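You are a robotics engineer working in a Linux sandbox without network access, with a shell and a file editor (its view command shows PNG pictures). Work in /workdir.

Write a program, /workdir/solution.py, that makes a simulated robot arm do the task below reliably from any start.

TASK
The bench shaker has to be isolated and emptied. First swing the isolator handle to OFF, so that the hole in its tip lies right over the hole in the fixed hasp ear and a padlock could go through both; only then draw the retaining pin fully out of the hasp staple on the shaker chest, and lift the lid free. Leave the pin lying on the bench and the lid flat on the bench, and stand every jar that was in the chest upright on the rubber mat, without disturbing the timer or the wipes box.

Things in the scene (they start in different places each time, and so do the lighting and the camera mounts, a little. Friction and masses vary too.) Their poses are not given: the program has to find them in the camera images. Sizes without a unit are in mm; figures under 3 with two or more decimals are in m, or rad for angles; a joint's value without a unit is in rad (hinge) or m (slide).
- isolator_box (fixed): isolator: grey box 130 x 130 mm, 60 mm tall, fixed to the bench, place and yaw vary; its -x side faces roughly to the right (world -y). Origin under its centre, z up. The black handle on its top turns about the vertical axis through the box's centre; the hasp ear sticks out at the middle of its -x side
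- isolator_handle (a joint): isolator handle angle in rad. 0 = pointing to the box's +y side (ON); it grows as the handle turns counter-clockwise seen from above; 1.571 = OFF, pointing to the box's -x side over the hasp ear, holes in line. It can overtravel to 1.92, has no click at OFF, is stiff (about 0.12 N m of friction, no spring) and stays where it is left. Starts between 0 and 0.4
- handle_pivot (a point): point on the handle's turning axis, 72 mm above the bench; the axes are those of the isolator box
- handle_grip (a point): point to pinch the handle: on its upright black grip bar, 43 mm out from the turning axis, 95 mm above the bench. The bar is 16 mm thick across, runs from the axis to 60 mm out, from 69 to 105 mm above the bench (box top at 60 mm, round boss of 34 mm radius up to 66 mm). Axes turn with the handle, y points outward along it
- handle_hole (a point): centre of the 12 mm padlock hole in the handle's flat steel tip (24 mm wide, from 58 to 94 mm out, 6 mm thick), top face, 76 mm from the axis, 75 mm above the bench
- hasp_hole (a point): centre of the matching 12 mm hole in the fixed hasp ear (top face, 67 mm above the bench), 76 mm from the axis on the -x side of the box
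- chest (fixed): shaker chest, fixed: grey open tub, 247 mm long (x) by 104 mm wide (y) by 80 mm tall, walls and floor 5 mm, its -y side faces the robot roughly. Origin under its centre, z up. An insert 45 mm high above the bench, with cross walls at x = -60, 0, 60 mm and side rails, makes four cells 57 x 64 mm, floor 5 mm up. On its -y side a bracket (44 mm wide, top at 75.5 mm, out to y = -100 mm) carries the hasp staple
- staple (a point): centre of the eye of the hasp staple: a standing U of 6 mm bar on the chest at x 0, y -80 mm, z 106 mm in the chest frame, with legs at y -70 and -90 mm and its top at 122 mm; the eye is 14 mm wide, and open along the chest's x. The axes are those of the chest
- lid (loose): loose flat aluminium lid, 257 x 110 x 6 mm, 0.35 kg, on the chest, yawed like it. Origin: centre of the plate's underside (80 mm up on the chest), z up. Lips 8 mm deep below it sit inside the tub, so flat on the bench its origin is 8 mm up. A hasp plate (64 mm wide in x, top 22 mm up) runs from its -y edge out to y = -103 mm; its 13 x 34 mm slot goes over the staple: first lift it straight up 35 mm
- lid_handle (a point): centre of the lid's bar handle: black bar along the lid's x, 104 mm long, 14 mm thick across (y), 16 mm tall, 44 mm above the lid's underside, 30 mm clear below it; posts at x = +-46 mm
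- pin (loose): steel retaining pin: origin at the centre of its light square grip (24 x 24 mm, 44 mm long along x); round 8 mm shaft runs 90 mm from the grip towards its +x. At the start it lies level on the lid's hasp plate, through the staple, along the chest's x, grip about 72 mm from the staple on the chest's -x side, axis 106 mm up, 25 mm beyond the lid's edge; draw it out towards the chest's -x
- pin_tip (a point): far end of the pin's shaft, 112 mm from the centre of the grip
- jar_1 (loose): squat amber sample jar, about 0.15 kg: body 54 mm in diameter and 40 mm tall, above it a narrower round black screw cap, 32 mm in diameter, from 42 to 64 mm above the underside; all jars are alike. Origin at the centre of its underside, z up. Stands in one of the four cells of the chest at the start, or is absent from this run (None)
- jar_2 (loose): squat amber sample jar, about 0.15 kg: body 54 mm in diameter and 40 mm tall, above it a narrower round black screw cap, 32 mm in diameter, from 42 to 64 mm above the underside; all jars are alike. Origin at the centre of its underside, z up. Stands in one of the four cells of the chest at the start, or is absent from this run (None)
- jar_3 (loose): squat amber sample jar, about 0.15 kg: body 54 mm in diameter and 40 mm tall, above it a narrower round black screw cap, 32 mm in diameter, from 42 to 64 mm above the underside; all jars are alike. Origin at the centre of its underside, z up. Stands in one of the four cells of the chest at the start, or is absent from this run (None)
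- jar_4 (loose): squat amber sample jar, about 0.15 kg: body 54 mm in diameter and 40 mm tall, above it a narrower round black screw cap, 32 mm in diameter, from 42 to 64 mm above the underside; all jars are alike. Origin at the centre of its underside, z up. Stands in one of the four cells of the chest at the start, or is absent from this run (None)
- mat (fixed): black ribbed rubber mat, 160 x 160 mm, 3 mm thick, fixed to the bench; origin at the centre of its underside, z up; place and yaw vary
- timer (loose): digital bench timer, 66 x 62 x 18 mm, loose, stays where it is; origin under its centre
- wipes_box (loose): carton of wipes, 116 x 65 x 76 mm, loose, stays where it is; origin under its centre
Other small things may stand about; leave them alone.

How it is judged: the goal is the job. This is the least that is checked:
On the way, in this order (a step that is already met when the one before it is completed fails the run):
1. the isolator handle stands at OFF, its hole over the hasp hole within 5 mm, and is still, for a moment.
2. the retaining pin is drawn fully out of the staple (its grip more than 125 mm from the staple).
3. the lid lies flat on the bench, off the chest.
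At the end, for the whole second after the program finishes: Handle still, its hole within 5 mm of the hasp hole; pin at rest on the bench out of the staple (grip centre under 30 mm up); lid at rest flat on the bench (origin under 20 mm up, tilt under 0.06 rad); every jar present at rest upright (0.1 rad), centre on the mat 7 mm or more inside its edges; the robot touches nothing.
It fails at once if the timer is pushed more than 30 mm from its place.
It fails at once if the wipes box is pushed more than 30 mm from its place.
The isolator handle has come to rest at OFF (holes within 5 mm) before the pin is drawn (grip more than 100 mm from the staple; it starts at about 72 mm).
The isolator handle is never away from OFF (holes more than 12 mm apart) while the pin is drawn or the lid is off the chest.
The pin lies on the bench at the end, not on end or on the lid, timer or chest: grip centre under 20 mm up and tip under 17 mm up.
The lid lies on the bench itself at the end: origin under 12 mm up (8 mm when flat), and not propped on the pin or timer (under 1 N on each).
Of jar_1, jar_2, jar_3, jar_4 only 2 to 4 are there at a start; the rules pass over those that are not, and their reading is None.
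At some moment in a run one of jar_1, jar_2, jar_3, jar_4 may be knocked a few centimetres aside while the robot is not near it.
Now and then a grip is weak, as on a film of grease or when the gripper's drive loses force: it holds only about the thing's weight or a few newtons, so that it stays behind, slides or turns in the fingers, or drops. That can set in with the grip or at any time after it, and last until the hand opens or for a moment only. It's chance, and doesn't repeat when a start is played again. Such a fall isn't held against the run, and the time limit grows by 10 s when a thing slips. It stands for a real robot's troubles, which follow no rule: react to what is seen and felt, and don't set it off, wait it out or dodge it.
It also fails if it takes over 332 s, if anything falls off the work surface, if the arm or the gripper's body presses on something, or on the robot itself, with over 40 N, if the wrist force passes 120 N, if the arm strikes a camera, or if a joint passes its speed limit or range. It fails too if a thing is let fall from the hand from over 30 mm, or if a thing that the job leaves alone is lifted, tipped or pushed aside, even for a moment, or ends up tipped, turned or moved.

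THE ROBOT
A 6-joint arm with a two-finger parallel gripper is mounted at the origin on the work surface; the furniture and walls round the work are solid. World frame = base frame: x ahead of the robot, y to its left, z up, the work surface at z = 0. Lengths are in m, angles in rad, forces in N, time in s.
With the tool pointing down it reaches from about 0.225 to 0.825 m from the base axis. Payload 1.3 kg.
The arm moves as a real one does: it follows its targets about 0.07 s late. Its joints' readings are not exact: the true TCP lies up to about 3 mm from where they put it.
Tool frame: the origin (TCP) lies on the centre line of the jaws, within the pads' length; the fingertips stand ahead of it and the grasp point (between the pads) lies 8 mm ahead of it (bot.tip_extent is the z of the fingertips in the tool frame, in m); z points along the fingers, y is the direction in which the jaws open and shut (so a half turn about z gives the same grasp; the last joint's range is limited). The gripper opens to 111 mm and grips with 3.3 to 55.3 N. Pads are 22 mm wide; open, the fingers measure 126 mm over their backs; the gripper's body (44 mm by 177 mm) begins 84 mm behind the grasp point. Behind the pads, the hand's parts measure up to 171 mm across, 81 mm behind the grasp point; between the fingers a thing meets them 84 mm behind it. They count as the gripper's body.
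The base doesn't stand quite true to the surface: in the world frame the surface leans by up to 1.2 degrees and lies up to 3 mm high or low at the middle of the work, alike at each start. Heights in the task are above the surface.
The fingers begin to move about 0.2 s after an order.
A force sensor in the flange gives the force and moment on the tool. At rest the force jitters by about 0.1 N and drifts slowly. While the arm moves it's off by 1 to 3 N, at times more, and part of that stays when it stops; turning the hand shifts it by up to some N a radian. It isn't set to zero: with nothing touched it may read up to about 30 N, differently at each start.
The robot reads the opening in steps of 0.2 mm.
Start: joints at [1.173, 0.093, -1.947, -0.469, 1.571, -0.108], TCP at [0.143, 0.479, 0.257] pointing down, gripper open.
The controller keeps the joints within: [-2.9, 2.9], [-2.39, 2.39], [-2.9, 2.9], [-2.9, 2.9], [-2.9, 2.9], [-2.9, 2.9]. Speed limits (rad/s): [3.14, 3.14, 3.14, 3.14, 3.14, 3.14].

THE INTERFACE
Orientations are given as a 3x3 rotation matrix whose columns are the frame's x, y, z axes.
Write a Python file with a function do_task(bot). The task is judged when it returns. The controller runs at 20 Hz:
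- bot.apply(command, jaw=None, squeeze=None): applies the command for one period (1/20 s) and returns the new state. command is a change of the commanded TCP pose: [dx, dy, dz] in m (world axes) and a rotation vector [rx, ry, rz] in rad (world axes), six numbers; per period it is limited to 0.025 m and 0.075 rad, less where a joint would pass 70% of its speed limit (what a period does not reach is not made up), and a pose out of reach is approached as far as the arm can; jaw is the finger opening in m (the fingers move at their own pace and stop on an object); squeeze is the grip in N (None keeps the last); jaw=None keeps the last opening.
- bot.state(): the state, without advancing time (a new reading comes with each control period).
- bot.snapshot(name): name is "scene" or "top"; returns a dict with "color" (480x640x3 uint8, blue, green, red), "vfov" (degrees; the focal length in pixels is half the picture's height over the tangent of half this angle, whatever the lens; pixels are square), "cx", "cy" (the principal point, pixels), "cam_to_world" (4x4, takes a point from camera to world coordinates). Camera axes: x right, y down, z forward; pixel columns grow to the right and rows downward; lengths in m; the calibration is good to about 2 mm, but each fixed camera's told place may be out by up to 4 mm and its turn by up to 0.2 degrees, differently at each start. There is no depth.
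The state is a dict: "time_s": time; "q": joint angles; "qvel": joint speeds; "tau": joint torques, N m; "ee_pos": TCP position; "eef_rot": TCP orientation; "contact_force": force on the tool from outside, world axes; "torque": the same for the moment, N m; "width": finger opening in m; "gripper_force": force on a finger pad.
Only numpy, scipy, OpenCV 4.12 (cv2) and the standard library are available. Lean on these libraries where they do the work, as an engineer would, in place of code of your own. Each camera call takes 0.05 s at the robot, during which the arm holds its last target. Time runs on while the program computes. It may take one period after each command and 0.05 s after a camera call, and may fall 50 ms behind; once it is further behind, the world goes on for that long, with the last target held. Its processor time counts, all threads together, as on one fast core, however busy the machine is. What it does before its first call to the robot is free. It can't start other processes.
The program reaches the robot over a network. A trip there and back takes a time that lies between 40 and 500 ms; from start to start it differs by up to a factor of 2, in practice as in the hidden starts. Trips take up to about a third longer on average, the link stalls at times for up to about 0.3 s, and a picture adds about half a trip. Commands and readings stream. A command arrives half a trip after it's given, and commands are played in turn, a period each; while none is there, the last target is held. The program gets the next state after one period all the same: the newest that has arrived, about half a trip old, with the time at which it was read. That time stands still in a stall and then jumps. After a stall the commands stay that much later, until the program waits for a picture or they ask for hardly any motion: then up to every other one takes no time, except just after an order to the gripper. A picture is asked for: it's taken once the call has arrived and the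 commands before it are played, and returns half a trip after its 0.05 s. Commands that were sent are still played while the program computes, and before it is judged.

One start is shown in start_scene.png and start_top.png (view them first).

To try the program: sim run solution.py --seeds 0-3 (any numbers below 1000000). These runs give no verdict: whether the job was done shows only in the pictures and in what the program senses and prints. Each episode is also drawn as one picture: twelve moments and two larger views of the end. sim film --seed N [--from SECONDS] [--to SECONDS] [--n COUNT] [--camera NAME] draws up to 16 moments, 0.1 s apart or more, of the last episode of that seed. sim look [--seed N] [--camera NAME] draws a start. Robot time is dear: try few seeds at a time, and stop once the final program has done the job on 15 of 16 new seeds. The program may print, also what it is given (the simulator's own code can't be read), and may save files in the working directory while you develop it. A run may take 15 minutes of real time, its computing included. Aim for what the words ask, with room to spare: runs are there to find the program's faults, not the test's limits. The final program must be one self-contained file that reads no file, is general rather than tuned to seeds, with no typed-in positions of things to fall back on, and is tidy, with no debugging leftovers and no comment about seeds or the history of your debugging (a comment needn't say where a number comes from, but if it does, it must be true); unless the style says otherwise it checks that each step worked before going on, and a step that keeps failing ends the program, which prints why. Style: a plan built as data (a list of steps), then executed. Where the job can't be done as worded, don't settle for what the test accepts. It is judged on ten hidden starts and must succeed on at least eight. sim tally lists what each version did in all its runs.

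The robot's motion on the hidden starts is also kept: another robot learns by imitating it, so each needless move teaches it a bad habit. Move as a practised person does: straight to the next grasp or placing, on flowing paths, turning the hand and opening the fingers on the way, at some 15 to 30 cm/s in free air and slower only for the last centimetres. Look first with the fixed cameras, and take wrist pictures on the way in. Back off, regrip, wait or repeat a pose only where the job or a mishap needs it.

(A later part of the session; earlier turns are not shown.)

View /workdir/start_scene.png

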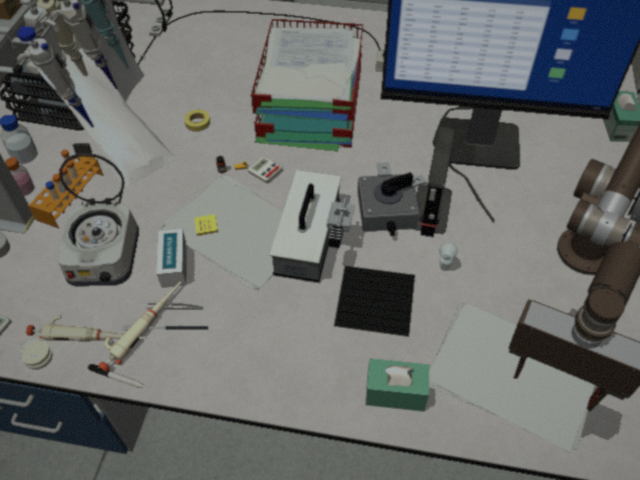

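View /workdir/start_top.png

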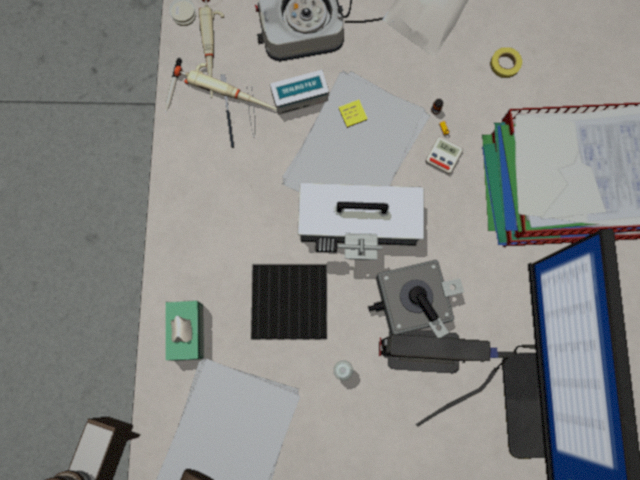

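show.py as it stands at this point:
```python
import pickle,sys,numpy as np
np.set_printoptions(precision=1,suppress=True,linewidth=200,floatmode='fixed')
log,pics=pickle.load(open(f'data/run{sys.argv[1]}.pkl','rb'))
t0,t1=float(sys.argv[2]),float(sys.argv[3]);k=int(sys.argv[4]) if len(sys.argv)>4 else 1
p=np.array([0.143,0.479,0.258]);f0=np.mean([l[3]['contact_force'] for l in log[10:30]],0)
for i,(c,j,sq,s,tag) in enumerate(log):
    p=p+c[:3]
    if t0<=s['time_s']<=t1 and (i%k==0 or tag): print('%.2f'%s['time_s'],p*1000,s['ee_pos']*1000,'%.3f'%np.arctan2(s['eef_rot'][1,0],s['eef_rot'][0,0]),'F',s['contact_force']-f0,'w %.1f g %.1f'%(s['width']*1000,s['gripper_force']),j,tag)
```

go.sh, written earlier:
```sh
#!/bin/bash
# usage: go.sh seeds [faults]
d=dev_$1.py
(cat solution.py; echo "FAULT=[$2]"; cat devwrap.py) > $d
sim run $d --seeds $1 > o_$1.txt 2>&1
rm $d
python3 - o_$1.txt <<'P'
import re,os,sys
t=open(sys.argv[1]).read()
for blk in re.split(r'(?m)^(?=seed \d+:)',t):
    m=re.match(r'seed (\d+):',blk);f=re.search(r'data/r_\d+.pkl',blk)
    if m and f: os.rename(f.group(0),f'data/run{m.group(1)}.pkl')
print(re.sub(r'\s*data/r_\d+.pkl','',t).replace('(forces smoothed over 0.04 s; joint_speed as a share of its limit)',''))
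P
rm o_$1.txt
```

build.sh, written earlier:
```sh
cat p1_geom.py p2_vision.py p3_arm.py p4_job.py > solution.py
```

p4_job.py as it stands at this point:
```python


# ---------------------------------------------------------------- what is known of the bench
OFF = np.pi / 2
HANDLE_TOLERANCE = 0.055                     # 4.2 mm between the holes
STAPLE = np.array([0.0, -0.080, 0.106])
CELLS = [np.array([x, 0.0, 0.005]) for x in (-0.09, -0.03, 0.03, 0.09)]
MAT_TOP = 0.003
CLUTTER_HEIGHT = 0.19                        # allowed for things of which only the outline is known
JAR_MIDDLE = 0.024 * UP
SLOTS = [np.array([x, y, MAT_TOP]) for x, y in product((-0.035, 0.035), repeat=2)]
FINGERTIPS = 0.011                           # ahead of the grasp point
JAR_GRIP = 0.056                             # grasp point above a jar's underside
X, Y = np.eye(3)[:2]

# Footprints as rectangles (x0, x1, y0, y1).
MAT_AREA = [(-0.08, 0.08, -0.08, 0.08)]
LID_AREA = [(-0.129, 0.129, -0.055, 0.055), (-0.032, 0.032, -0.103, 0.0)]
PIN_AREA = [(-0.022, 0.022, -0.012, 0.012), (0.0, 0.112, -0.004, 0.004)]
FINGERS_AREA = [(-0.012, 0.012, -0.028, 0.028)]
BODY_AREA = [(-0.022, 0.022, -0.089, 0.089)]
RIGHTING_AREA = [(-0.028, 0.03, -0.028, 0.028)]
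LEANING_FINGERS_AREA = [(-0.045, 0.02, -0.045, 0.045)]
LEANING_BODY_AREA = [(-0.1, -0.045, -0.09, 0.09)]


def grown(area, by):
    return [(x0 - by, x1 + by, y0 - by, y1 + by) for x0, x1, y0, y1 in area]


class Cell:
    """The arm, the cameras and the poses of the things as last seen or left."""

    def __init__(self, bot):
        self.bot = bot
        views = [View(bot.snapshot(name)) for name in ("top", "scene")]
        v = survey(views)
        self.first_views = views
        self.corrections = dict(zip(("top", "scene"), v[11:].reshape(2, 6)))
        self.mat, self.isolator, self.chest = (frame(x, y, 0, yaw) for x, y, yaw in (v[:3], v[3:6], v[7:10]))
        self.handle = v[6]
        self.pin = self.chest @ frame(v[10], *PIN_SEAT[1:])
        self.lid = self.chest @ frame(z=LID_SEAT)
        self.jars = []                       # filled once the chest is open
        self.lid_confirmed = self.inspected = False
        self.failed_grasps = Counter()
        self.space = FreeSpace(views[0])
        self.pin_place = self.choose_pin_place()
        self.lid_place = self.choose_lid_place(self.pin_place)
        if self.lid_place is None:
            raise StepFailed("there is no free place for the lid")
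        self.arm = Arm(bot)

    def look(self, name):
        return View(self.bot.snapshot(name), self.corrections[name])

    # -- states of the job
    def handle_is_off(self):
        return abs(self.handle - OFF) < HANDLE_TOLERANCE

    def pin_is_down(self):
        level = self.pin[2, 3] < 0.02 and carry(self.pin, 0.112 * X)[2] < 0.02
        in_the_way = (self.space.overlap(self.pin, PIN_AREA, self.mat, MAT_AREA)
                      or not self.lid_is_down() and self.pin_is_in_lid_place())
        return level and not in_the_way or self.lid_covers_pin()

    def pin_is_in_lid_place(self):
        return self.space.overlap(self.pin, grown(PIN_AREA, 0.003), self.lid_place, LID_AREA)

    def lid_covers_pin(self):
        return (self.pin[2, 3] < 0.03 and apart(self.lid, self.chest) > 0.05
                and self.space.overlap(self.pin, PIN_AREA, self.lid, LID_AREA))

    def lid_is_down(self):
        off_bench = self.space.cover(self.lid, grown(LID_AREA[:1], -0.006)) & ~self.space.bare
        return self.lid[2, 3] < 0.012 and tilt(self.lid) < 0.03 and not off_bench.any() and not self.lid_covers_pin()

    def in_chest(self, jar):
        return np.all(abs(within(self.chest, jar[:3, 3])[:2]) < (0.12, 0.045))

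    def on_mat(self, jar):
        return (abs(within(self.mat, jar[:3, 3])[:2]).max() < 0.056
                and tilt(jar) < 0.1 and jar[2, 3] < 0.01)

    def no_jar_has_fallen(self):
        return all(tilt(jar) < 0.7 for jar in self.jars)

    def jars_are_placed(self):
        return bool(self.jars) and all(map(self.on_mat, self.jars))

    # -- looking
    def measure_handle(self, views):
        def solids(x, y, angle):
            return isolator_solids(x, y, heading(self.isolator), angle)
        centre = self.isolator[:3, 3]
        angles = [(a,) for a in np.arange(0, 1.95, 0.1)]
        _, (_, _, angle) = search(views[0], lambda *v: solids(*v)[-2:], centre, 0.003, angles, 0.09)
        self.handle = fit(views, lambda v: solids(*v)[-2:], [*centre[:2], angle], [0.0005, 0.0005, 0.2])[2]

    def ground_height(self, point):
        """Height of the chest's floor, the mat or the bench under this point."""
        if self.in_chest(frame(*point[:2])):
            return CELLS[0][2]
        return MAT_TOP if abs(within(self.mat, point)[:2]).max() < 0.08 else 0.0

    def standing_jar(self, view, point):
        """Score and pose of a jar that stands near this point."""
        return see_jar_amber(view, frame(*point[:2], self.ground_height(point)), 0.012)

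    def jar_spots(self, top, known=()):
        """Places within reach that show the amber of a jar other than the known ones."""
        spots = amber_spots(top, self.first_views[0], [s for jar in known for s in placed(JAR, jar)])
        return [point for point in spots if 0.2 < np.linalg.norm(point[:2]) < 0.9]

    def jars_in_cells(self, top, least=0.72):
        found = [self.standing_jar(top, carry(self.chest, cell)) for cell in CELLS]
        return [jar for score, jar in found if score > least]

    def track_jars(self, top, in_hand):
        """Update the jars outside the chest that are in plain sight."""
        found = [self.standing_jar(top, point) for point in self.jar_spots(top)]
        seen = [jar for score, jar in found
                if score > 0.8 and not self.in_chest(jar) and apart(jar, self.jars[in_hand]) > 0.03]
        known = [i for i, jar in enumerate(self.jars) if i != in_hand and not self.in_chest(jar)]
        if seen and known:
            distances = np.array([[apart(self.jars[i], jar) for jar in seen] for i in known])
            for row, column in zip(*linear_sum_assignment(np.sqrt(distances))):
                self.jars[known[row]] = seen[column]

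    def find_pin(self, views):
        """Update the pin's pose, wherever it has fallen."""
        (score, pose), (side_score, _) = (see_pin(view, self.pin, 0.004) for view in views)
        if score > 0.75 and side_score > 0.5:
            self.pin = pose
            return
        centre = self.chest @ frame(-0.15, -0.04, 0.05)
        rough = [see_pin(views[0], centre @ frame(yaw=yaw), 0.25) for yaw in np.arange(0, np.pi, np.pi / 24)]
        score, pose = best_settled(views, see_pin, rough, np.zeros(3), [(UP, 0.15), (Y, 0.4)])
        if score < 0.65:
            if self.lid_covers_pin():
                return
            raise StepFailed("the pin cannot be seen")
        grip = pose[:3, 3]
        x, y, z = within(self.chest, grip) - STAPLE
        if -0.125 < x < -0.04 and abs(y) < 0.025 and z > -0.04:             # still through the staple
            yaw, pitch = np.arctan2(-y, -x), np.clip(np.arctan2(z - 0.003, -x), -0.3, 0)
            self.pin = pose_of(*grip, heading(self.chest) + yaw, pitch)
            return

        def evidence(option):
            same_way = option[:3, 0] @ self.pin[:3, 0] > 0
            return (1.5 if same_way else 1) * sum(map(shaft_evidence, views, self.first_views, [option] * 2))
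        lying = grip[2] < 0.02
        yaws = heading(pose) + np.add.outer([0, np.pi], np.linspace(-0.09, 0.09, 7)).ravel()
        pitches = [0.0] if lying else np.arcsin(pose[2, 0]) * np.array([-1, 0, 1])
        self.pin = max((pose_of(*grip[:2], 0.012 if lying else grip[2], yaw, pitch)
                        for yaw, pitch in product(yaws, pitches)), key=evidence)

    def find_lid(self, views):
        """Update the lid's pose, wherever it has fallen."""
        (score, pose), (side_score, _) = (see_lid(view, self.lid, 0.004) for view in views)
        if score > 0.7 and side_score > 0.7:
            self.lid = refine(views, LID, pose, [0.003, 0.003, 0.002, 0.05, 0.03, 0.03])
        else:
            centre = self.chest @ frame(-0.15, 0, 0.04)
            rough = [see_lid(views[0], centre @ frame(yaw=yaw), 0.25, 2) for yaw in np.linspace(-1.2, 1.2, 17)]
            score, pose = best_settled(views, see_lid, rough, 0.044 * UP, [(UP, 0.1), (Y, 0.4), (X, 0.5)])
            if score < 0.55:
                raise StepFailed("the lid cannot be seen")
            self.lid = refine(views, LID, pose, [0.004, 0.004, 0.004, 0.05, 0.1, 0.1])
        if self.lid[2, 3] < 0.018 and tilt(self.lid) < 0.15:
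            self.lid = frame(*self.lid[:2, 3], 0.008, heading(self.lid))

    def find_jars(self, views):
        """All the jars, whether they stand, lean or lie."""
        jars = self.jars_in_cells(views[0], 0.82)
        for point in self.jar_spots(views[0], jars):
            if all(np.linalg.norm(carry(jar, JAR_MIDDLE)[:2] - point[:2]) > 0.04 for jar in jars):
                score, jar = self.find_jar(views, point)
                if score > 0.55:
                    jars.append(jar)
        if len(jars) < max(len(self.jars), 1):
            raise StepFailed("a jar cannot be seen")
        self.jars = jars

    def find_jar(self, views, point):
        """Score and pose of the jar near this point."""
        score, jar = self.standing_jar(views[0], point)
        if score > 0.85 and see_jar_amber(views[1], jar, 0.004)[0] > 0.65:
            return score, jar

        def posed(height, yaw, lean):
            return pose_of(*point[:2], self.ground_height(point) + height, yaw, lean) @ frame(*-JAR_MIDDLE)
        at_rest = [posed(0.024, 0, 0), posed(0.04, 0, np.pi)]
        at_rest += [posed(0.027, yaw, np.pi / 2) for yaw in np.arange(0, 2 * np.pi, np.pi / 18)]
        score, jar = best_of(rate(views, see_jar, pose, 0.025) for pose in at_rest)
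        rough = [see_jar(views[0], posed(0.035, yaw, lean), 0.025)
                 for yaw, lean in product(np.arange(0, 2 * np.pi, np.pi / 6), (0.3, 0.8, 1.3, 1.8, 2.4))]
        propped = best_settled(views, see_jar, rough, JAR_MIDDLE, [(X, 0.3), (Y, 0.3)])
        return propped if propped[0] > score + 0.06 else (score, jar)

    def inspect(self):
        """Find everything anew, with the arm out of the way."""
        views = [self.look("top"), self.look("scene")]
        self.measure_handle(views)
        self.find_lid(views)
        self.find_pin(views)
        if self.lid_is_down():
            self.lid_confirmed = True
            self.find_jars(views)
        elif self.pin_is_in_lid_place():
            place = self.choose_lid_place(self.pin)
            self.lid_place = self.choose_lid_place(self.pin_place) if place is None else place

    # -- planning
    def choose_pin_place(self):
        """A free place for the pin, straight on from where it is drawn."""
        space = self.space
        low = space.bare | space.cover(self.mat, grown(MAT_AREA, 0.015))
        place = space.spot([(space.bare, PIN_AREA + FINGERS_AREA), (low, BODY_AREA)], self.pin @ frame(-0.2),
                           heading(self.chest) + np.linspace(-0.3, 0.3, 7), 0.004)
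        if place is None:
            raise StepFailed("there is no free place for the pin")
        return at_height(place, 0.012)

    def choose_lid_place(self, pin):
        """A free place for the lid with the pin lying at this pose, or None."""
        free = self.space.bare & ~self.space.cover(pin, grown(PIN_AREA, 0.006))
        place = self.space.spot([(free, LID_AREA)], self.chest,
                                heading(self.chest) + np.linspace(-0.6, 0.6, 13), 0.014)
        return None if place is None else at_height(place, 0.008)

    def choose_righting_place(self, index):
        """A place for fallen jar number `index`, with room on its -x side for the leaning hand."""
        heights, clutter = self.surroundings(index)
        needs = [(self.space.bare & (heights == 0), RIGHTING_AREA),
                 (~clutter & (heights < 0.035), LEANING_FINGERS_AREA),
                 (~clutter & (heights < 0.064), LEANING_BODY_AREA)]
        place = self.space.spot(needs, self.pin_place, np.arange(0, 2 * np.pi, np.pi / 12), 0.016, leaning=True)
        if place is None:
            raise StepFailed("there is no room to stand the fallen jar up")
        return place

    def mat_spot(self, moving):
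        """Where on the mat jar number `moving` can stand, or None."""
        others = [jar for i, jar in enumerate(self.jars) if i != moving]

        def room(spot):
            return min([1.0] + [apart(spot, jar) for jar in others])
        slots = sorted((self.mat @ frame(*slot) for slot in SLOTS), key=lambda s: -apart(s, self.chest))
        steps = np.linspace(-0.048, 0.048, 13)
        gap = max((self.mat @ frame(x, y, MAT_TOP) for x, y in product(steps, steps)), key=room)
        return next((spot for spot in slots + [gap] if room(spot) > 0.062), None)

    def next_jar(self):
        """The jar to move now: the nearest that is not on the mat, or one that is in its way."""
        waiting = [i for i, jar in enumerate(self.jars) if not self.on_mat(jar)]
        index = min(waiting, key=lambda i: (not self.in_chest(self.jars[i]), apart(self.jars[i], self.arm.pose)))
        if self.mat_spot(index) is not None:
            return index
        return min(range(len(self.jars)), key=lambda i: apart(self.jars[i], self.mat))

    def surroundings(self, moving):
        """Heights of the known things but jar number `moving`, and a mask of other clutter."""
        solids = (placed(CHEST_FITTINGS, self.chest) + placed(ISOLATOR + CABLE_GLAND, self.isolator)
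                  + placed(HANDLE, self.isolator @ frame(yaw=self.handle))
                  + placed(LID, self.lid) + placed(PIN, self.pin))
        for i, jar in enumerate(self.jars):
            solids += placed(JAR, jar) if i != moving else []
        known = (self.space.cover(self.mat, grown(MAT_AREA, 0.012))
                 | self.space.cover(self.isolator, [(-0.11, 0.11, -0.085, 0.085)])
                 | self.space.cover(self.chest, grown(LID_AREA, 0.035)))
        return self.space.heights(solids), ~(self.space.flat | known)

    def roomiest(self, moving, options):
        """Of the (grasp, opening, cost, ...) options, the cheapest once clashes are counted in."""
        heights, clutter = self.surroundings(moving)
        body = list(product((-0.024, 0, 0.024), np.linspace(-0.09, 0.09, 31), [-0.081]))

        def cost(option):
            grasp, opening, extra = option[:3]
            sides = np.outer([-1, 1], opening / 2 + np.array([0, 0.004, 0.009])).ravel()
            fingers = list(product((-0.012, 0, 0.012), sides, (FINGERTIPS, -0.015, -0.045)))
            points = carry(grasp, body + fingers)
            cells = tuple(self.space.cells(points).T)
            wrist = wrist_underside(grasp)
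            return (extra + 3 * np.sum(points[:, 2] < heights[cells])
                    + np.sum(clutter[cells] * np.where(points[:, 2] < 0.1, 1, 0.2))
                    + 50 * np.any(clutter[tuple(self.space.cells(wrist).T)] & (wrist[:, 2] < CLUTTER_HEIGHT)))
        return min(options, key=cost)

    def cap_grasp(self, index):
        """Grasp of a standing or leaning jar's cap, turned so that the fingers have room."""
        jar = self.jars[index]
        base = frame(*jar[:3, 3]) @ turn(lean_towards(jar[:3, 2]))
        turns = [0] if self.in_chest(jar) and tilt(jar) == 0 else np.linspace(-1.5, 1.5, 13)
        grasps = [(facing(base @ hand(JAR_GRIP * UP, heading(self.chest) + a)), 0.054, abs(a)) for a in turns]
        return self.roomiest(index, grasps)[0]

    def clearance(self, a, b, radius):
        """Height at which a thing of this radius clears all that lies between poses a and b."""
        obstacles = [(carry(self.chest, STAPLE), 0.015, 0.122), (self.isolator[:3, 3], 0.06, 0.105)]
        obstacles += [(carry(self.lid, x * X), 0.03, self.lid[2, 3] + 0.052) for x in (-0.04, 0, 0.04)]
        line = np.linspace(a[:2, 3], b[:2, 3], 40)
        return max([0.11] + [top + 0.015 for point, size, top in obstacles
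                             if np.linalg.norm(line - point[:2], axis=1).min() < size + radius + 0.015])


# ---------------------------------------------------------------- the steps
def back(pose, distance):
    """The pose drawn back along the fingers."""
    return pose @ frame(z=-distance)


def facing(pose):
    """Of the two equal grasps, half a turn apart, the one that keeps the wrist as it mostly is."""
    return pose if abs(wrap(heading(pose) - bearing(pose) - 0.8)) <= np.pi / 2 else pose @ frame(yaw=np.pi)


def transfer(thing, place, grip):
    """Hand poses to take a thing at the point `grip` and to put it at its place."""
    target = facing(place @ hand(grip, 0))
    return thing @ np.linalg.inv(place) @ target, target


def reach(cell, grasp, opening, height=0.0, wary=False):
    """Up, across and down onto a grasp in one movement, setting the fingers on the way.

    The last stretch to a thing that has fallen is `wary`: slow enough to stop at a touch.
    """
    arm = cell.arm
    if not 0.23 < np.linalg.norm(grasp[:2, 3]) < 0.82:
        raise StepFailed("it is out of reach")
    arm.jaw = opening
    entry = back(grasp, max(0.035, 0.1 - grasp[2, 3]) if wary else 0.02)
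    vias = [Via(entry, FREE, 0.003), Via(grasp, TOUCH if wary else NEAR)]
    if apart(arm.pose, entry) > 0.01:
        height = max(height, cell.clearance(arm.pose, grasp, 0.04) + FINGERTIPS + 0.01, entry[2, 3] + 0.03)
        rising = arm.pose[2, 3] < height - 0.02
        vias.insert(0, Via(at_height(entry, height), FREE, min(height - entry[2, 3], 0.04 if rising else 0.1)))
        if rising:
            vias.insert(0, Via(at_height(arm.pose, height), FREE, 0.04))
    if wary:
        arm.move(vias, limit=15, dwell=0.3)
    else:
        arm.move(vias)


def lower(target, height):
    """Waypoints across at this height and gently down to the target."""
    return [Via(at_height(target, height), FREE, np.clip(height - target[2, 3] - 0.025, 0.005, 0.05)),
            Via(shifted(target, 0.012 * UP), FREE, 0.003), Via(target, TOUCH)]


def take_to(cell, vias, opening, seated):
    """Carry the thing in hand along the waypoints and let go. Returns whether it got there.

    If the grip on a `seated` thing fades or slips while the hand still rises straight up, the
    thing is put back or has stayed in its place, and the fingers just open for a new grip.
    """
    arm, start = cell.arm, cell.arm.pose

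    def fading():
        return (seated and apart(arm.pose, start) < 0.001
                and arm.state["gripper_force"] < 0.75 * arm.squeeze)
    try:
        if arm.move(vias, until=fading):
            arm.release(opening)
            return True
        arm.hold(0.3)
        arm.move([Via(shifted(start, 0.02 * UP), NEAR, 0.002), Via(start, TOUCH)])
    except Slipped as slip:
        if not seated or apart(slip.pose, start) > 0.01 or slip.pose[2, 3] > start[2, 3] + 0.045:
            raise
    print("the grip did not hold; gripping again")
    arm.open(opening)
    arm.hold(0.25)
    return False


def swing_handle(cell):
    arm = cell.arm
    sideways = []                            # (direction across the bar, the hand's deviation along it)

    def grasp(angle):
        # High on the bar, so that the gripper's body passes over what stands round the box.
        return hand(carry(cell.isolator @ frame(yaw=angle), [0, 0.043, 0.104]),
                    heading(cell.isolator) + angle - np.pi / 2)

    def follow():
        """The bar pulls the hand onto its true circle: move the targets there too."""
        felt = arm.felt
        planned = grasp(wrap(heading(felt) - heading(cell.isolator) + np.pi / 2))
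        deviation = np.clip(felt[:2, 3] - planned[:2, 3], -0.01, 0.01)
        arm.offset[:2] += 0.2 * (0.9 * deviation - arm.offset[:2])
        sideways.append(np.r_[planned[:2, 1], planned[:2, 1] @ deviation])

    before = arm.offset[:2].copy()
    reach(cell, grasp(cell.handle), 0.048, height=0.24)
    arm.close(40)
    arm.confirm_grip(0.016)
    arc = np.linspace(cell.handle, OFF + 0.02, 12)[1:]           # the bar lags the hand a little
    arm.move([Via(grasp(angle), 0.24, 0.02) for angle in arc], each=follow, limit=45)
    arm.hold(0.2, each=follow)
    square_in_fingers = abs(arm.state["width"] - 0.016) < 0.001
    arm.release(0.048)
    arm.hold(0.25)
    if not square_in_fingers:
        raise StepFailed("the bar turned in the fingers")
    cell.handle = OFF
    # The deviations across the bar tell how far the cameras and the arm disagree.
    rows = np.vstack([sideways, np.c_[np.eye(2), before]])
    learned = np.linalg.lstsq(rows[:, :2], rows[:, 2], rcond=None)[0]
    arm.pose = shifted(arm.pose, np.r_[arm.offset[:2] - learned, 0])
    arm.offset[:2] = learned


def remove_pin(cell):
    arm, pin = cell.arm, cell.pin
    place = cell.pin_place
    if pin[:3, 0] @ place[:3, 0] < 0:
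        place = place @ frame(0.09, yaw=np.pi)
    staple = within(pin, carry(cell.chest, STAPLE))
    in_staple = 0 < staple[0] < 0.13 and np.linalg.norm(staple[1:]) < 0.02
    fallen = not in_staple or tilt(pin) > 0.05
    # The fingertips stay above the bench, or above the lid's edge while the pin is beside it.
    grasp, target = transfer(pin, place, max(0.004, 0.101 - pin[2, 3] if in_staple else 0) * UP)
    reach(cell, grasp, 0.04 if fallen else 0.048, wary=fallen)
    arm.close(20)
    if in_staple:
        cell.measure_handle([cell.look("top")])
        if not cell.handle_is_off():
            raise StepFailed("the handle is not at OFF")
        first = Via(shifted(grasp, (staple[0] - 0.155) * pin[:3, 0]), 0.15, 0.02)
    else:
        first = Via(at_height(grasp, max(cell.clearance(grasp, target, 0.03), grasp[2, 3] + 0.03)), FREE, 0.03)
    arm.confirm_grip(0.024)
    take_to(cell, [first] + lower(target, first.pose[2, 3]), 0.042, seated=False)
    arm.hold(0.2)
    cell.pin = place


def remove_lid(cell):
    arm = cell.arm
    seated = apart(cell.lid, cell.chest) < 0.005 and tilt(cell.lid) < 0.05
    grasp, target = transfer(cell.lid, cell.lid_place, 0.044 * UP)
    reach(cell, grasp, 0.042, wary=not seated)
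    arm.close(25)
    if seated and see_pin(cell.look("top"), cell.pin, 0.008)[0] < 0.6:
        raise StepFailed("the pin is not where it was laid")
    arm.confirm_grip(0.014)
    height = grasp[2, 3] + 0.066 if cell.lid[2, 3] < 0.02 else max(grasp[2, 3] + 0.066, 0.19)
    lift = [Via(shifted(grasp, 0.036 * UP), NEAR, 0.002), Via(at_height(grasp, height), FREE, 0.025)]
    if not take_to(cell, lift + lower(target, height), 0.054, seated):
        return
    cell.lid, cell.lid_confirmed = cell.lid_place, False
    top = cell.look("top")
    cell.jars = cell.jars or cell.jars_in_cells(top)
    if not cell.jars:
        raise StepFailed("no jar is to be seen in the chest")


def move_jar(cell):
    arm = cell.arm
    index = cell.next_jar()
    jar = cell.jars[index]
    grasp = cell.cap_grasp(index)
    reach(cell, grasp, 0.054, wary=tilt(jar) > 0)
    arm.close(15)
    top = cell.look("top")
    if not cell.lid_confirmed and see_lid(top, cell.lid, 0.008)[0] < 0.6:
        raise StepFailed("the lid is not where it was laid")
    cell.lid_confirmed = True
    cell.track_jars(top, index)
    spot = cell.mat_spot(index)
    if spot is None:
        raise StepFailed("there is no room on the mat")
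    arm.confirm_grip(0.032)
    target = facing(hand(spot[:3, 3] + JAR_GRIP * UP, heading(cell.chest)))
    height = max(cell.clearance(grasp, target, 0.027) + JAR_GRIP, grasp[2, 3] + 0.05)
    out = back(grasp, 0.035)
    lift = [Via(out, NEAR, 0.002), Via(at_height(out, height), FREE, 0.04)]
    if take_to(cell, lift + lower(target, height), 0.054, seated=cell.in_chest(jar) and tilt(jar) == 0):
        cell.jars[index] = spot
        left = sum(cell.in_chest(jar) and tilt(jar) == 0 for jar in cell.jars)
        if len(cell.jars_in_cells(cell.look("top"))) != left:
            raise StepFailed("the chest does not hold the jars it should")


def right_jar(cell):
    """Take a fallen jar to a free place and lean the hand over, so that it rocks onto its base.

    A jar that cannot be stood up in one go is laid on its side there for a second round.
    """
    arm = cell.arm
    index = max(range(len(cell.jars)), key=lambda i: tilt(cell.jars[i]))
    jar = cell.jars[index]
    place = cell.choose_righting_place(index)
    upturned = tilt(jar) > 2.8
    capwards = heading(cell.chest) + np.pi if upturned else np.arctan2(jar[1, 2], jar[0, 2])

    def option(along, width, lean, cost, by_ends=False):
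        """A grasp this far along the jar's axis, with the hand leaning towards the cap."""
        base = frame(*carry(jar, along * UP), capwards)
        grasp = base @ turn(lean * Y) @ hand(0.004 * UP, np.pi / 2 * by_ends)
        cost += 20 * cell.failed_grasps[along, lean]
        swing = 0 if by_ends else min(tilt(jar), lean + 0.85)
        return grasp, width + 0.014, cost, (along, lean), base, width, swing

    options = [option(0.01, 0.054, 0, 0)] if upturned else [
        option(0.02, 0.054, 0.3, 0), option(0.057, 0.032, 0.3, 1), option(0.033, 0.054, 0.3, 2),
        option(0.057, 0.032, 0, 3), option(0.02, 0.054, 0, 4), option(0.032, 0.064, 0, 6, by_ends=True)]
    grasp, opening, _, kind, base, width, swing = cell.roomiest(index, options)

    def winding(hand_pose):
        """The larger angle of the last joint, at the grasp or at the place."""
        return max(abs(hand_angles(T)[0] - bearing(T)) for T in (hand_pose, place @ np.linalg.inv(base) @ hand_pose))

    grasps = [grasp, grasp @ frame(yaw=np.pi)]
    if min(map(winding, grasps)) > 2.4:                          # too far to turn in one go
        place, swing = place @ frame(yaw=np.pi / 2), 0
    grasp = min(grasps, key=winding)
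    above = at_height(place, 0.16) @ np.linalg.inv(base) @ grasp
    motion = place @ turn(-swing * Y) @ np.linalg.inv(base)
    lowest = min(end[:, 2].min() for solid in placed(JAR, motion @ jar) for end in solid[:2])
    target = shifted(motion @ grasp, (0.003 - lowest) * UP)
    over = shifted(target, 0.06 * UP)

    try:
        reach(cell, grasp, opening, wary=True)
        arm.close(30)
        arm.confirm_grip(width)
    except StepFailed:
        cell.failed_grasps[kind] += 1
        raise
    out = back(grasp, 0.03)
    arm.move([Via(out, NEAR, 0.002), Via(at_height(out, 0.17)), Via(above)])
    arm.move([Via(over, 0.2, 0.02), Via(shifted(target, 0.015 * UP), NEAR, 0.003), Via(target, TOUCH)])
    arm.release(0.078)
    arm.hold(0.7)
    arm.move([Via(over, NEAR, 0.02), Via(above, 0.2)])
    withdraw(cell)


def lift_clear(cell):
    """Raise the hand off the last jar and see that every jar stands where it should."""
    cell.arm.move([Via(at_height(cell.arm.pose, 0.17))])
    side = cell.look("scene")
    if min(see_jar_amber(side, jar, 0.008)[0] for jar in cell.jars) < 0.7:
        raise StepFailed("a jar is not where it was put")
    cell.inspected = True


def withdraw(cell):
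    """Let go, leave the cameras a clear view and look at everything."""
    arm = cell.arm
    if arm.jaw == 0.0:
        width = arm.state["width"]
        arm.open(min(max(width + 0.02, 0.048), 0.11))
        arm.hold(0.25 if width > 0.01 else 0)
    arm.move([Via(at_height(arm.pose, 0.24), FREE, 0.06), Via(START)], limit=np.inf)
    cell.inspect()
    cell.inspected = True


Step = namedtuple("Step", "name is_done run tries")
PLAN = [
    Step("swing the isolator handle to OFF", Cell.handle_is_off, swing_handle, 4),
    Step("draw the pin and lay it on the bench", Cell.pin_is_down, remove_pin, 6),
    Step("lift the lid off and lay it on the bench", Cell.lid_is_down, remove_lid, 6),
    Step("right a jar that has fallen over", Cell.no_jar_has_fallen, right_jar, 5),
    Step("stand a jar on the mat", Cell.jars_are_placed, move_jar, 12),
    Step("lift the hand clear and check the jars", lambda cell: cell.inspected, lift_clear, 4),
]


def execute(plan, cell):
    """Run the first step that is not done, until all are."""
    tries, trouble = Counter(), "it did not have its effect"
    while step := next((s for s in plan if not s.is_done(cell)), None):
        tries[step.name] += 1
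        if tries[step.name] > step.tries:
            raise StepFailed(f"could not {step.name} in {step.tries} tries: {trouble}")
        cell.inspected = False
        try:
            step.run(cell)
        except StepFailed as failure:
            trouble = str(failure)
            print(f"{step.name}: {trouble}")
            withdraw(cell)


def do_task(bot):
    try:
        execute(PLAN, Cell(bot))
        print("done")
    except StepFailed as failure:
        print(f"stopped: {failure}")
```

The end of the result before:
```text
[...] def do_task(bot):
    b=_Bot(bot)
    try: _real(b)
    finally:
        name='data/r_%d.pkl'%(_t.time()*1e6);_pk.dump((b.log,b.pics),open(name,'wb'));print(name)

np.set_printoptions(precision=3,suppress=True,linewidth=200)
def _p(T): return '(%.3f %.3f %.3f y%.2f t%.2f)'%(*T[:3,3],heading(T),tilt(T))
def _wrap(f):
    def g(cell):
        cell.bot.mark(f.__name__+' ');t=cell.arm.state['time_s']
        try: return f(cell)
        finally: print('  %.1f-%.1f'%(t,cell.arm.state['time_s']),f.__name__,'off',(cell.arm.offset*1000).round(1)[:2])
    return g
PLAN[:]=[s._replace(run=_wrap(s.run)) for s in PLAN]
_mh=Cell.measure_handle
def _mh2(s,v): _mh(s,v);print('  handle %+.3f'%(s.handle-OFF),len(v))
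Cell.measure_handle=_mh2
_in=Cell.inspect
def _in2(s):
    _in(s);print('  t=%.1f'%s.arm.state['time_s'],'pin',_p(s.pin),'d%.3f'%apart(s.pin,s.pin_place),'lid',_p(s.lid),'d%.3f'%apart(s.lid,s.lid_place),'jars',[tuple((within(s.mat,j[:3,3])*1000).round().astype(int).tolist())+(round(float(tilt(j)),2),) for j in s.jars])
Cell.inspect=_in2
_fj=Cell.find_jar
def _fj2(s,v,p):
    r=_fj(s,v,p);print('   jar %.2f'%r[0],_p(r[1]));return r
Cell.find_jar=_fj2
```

```bash
cd /workdir && sed -i 's/\[0.0005, 0.0005, 0.2\]/[0.002, 0.002, 0.2]/' p4_job.py && sh build.sh && export OMP_NUM_THREADS=1; (./go.sh 10 "(4,0.85)" > a10.txt &  ./go.sh 11 "(4,0.65)" > a11.txt & ./go.sh 6 "(3,0.9)" > a6.txt & wait); cat a10.txt a11.txt a6.txt
```

```text
seed 10: ran (55.46 s, 2.36 s of it while the program computed)
  peaks : {'wrist_N': 8.91, 'joint_speed': 0.45}
  printed:
      0.9-6.9 swing_handle off [-1.2  0.3]
      handle -0.009 1
      6.9-11.3 remove_pin off [-1.2  0.3]
      11.3-17.2 remove_lid off [-1.2  0.3]
      17.2-21.8 move_jar off [-1.2  0.3]
    stand a jar on the mat: it slipped out of the fingers
      handle +0.004 2
       jar 0.81 (0.595 0.115 0.031 y-0.36 t1.75)
      t=24.1 pin (0.588 0.310 0.012 y-1.66 t0.00) d0.000 lid (0.684 0.384 0.008 y-1.56 t0.00) d0.002 jars [(174, -274, 5, 0.0), (140, -98, 31, 1.75)]
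      handle +0.009 2
       jar 0.89 (0.555 0.361 0.000 y0.00 t0.00)
      t=40.1 pin (0.588 0.310 0.012 y-1.66 t0.00) d0.000 lid (0.685 0.384 0.008 y-1.56 t0.00) d0.002 jars [(174, -274, 5, 0.0), (108, 149, 0, 0.0)]
      24.1-40.1 right_jar off [-1.2  0.3]
      40.1-47.7 move_jar off [-1.2  0.3]
      47.7-52.6 move_jar off [-1.2  0.3]
      52.6-53.9 lift_clear off [-1.2  0.3]
    done
seed 10 drawn, picture: /workdir/pics/film_38_10.png
1 run

seed 11: ran (68.52 s, 4.25 s of it while the program computed)
  peaks : {'wrist_N': 83.11, 'joint_speed': 0.54}
  printed:
      0.9-7.4 swing_handle off [2.2 4. ]
      handle +0.009 1
      7.4-11.9 remove_pin off [2.2 4. ]
      11.9-17.6 remove_lid off [2.2 4. ]
      17.6-22.2 move_jar off [2.2 4. ]
    stand a jar on the mat: it slipped out of the fingers
      handle -0.021 2
       jar 0.82 (0.613 0.077 0.016 y-0.56 t0.97)
      t=24.6 pin (0.572 0.319 0.012 y-1.68 t0.00) d0.004 lid (0.687 0.350 0.008 y-1.99 t0.00) d0.001 jars [(196, -204, 5, 0.0), (182, -140, 16, 0.97)]
      24.6-32.4 right_jar off [2.2 4. ]
    right a jar that has fallen over: the hand ran into something
      handle -0.026 2
       jar 0.81 (0.614 0.077 0.018 y0.00 t0.83)
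      t=36.9 pin (0.572 0.319 0.012 y-1.68 t0.00) d0.004 lid (0.687 0.349 0.008 y-1.99 t0.00) d0.001 jars [(196, -204, 5, 0.0), (183, -140, 18, 0.83)]
      handle -0.020 2
       jar 0.85 (0.511 0.414 0.000 y0.00 t0.00)
      t=52.8 pin (0.572 0.319 0.012 y-1.68 t0.00) d0.004 lid (0.687 0.350 0.008 y-1.99 t0.00) d0.001 jars [(196, -204, 5, 0.0), (43, 184, 0, 0.0)]
      36.9-52.8 right_jar off [2.2 4. ]
      52.8-60.3 move_jar off [2.2 4. ]
      60.3-65.7 move_jar off [2.2 4. ]
      65.7-66.9 lift_clear off [2.2 4. ]
    done
seed 11 drawn, picture: /workdir/pics/film_39_11.png
1 run

seed 6: ran (41.21 s, 2.2 s of it while the program computed)
  peaks : {'wrist_N': 19.07, 'joint_speed': 0.39}
  printed:
      0.9-7.2 swing_handle off [-3.8  3.8]
      handle +0.014 1
      7.2-11.5 remove_pin off [-3.8  3.8]
      11.5-16.3 remove_lid off [-3.8  3.8]
    lift the lid off and lay it on the bench: it slipped out of the fingers
      handle +0.018 2
      t=18.9 pin (0.572 0.310 0.012 y-1.60 t0.00) d0.000 lid (0.650 0.315 0.008 y-1.67 t0.00) d0.064 jars []
      18.9-27.1 remove_lid off [-3.8  3.8]
      27.1-32.2 move_jar off [-3.8  3.8]
      32.2-38.4 move_jar off [-3.8  3.8]
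      38.4-39.6 lift_clear off [-3.8  3.8]
    done
seed 6 drawn, picture: /workdir/pics/film_37_6.png
1 run
```

View /workdir/pics/film_39_11.png

```bash
cd /workdir && python3 show.py 11 27 33 2
```

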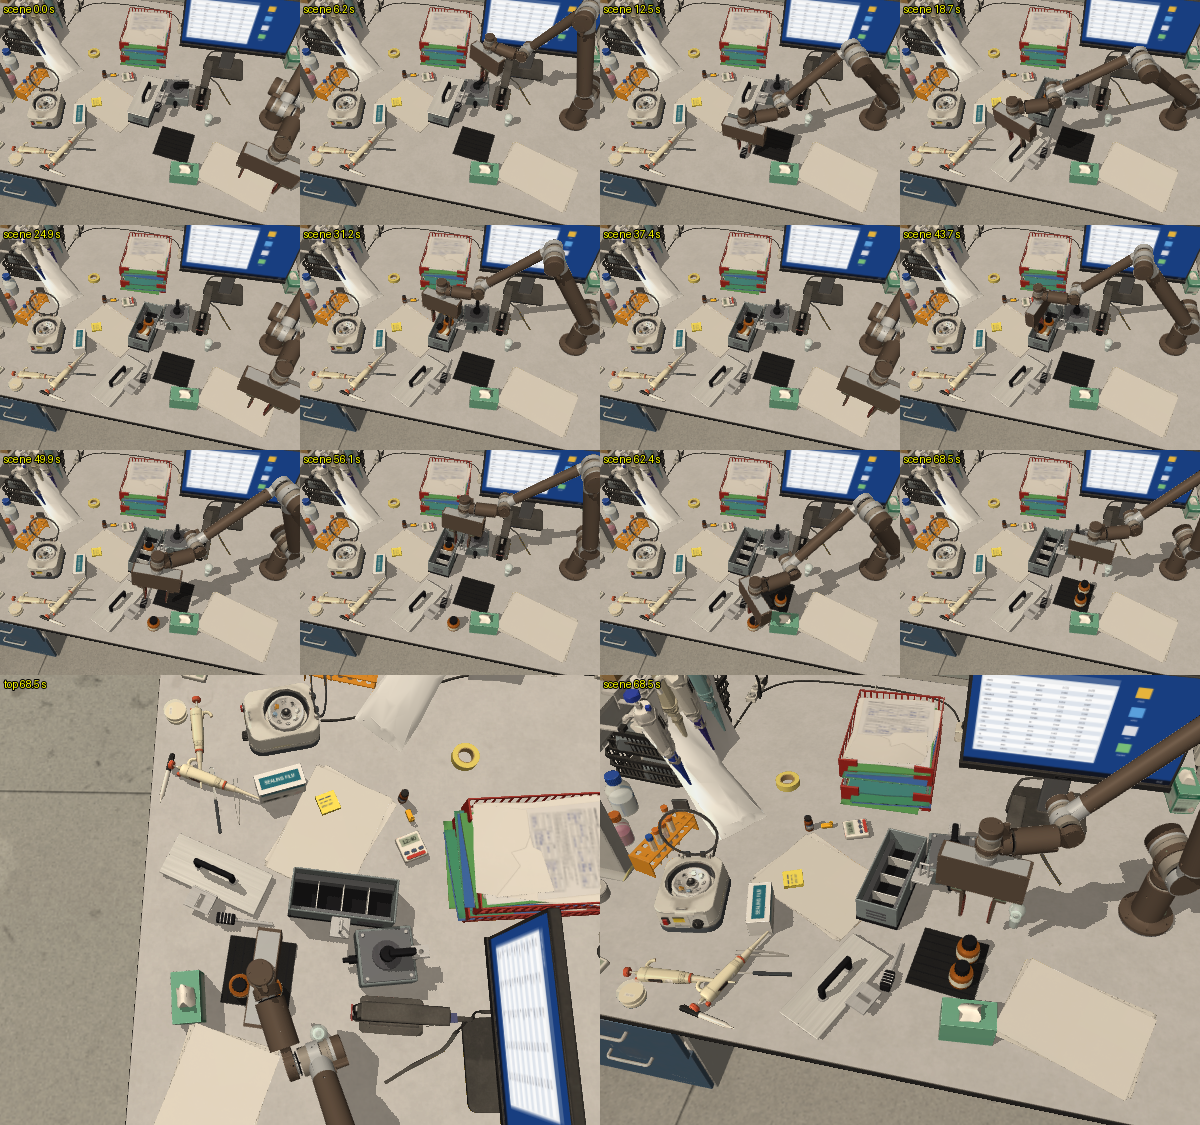

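```text
27.09 [145.6 482.7 258.0] [145.0 483.1 257.6] 1.281 F [ 0.4 -1.2  0.1] w 48.1 g 0.0 0.078 [top][scene]right_jar 
27.18 [148.2 480.5 257.4] [145.0 483.2 257.6] 1.281 F [ 0.2 -1.1 -0.0] w 48.1 g 0.0 0.078 
27.29 [154.6 475.2 255.8] [145.0 483.1 257.6] 1.279 F [ 0.3 -1.0  0.1] w 48.1 g 0.0 0.078 
27.39 [164.6 466.9 253.3] [146.8 482.6 257.6] 1.263 F [-1.2  0.1 -0.9] w 48.6 g 0.0 0.078 
27.48 [178.2 455.6 250.0] [152.7 479.0 255.4] 1.229 F [-1.3  0.3  0.0] w 57.8 g 0.0 0.078 
27.58 [192.8 443.5 246.4] [163.6 469.4 251.4] 1.162 F [-0.5 -0.5 -1.5] w 73.5 g 0.0 0.078 
27.68 [207.5 431.3 242.9] [177.3 458.3 248.3] 1.078 F [-1.2  0.1  0.6] w 77.4 g 0.0 0.078 
27.79 [222.1 419.1 239.3] [193.4 445.1 244.4] 0.978 F [-1.9  0.4  0.7] w 78.0 g 0.0 0.078 
27.89 [236.7 407.0 235.7] [208.5 433.0 241.1] 0.891 F [-0.1  0.5  1.0] w 78.0 g 0.0 0.078 
27.98 [251.4 394.8 232.1] [220.6 423.5 238.7] 0.819 F [-1.6  1.0 -0.4] w 78.0 g 0.0 0.078 
28.08 [266.0 382.7 228.5] [236.0 410.4 234.8] 0.720 F [-0.9 -0.5  1.1] w 78.0 g 0.0 0.078 
28.09 [280.7 370.5 225.0] [237.3 409.4 234.5] 0.712 F [-1.0  0.2  0.8] w 78.0 g 0.0 0.078 
28.29 [295.3 358.3 221.4] [266.3 385.0 228.4] 0.549 F [ 4.2 -2.8 -0.3] w 78.0 g 0.0 0.078 
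28.39 [310.0 346.2 217.8] [264.0 386.2 227.3] 0.518 F [-7.6  4.3 -0.5] w 78.0 g 0.0 0.078 
28.49 [324.6 334.0 214.2] [285.0 368.8 224.5] 0.409 F [-0.3  1.8 -0.5] w 78.0 g 0.0 0.078 
28.58 [339.2 321.9 210.6] [297.4 358.8 223.3] 0.325 F [-3.3  2.2  0.3] w 78.0 g 0.0 0.078 
28.69 [353.9 309.7 207.1] [313.3 345.1 220.6] 0.230 F [-1.1  0.8 -0.0] w 78.0 g 0.0 0.078 
28.79 [368.5 297.6 203.5] [327.0 334.0 217.2] 0.138 F [-2.3  0.5  0.8] w 78.0 g 0.0 0.078 
28.88 [383.2 285.4 199.9] [339.3 323.7 214.3] 0.062 F [-0.9 -0.5  0.8] w 78.0 g 0.0 0.078 
28.98 [397.8 273.2 196.3] [354.0 311.6 210.6] -0.030 F [0.8 1.8 0.0] w 78.0 g 0.0 0.078 
29.09 [412.5 261.1 192.7] [370.1 296.7 205.1] -0.137 F [-2.1  3.1  0.6] w 78.0 g 0.0 0.078 
29.19 [427.1 248.9 189.2] [383.0 283.5 199.4] -0.229 F [-1.2  1.7 -0.0] w 78.0 g 0.0 0.078 
29.28 [441.7 236.8 185.6] [395.7 272.1 195.3] -0.314 F [ 0.3  2.9 -0.9] w 78.0 g 0.0 0.078 
29.39 [456.4 224.6 182.0] [411.7 259.2 191.6] -0.413 F [-0.9  2.0 -0.2] w 78.0 g 0.0 0.078 
29.48 [471.0 212.4 178.4] [425.1 248.1 188.3] -0.497 F [-1.0  2.1  1.1] w 78.0 g 0.0 0.078 
29.56 [485.7 200.3 174.8] [436.0 239.1 185.7] -0.566 F [-1.6  1.6  0.6] w 78.0 g 0.0 0.078 
29.68 [500.3 188.1 171.3] [454.3 224.2 181.2] -0.681 F [-2.1  2.9 -0.4] w 78.0 g 0.0 0.078 
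29.78 [514.9 176.0 167.7] [468.8 212.5 177.6] -0.772 F [0.2 3.5 1.0] w 78.0 g 0.0 0.078 
29.89 [529.6 163.8 164.1] [484.4 200.1 173.8] -0.870 F [-1.3  2.5  0.2] w 78.0 g 0.0 0.078 
29.99 [544.2 151.6 160.5] [498.8 189.2 170.2] -0.962 F [-0.5  3.6  1.7] w 78.0 g 0.0 0.078 
30.09 [558.9 139.5 156.9] [513.6 176.8 166.6] -1.054 F [-1.1  2.1  0.4] w 78.0 g 0.0 0.078 
30.18 [573.5 127.3 153.4] [527.1 165.8 163.4] -1.138 F [-0.8  3.8 -0.5] w 78.0 g 0.0 0.078 
30.27 [588.2 115.2 149.8] [540.8 154.8 160.3] -1.222 F [-1.7  2.8 -0.7] w 78.0 g 0.0 0.078 
30.38 [602.8 103.0 146.2] [556.1 142.9 157.1] -1.314 F [-0.5  2.9 -0.4] w 78.0 g 0.0 0.078 
30.49 [617.4  90.9 142.6] [573.5 128.9 153.1] -1.421 F [-1.2  3.9 -1.3] w 78.0 g 0.0 0.078 
30.58 [629.6  80.8 138.2] [586.9 117.9 149.7] -1.506 F [-0.8  3.7 -0.0] w 78.0 g 0.0 0.078 
30.68 [636.9  74.9 128.0] [601.7 105.8 146.2] -1.598 F [-0.5  2.7  1.5] w 78.0 g 0.0 0.078 
30.79 [639.7  72.9 113.1] [617.3  92.8 142.3] -1.695 F [-1.1  2.4 -1.2] w 78.0 g 0.0 0.078 
30.88 [639.9  73.0 102.9] [628.6  81.5 138.2] -1.763 F [0.7 2.3 1.0] w 78.0 g 0.0 0.078 
30.98 [639.9  73.1  97.6] [635.4  73.6 127.2] -1.811 F [ 0.7  2.2 -0.1] w 78.0 g 0.0 0.078 
31.08 [639.9  73.2  92.6] [639.2  67.7 112.6] -1.831 F [ 0.6  1.5 -0.9] w 78.0 g 0.0 0.078 
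31.19 [640.0  73.3  87.6] [641.7  71.4 104.5] -1.828 F [0.5 2.5 0.3] w 78.0 g 0.0 0.078 
31.28 [640.0  73.4  82.6] [641.0  75.1  98.8] -1.822 F [-0.3  2.6  0.6] w 78.0 g 0.0 0.078 
31.39 [640.0  73.4  77.6] [642.5  76.3  95.3] -1.823 F [-3.9  2.8 10.1] w 78.0 g 5.0 0.078 
31.48 [640.1  73.5  72.6] [643.4  75.7  92.2] -1.815 F [3.5 2.2 1.0] w 78.0 g 0.7 0.078 
31.59 [640.1  73.6  67.6] [643.3  74.6  85.5] -1.811 F [4.0 3.0 3.9] w 78.0 g 2.0 0.078 
31.69 [640.2  73.7  62.6] [643.4  74.3  80.4] -1.815 F [4.7 2.7 4.7] w 78.0 g 2.2 0.078 
31.78 [640.2  73.8  57.6] [643.5  73.9  75.7] -1.817 F [5.6 2.6 6.3] w 78.0 g 2.5 0.078 
31.89 [640.2  73.9  52.6] [643.5  73.6  69.8] -1.820 F [5.3 2.7 5.8] w 78.0 g 2.6 0.078 
31.99 [640.3  74.0  47.6] [643.9  73.7  67.6] -1.823 F [-2.0  1.4 21.7] w 78.0 g 8.9 0.078 
32.09 [640.4  73.9  50.7] [643.8  74.6  65.3] -1.824 F [-10.2   0.8  31.7] w 78.2 g 15.6 0.078 
32.17 [641.4  73.9  55.4] [643.8  75.1  64.5] -1.826 F [-12.0   0.4  31.8] w 78.2 g 17.2 0.078 
32.29 [643.3  73.9  63.9] [643.7  75.4  64.0] -1.831 F [-12.8   0.9  30.6] w 78.4 g 20.7 0.078 
32.39 [643.9  73.9  66.9] [643.7  75.4  63.9] -1.831 F [-13.5   0.4  31.1] w 78.4 g 19.5 0.078 
32.49 [643.9  73.9  67.7] [643.7  75.4  63.9] -1.831 F [-8.8  1.3 28.9] w 78.4 g 18.6 0.078 
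32.59 [643.9  73.8  72.6] [643.6  75.3  64.2] -1.828 F [ 1.4  1.9 14.0] w 78.4 g 15.3 0.078 
32.68 [643.8  73.6  84.8] [643.6  75.2  64.4] -1.826 F [ 2.8  2.0 12.5] w 78.4 g 13.8 0.078 
32.79 [643.7  73.3 104.1] [643.5  75.1  64.7] -1.824 F [11.6  2.3  1.5] w 78.4 g 13.2 0.078 
32.89 [643.5  72.8 130.0] [642.8  74.7  65.7] -1.817 F [ 34.1   6.1 -23.0] w 79.3 g 15.8 0.078 
32.98 [643.3  72.3 158.0] [636.7  75.8  68.3] -1.814 F [ 55.8   3.6 -57.0] w 91.8 g 27.2 0.078
```

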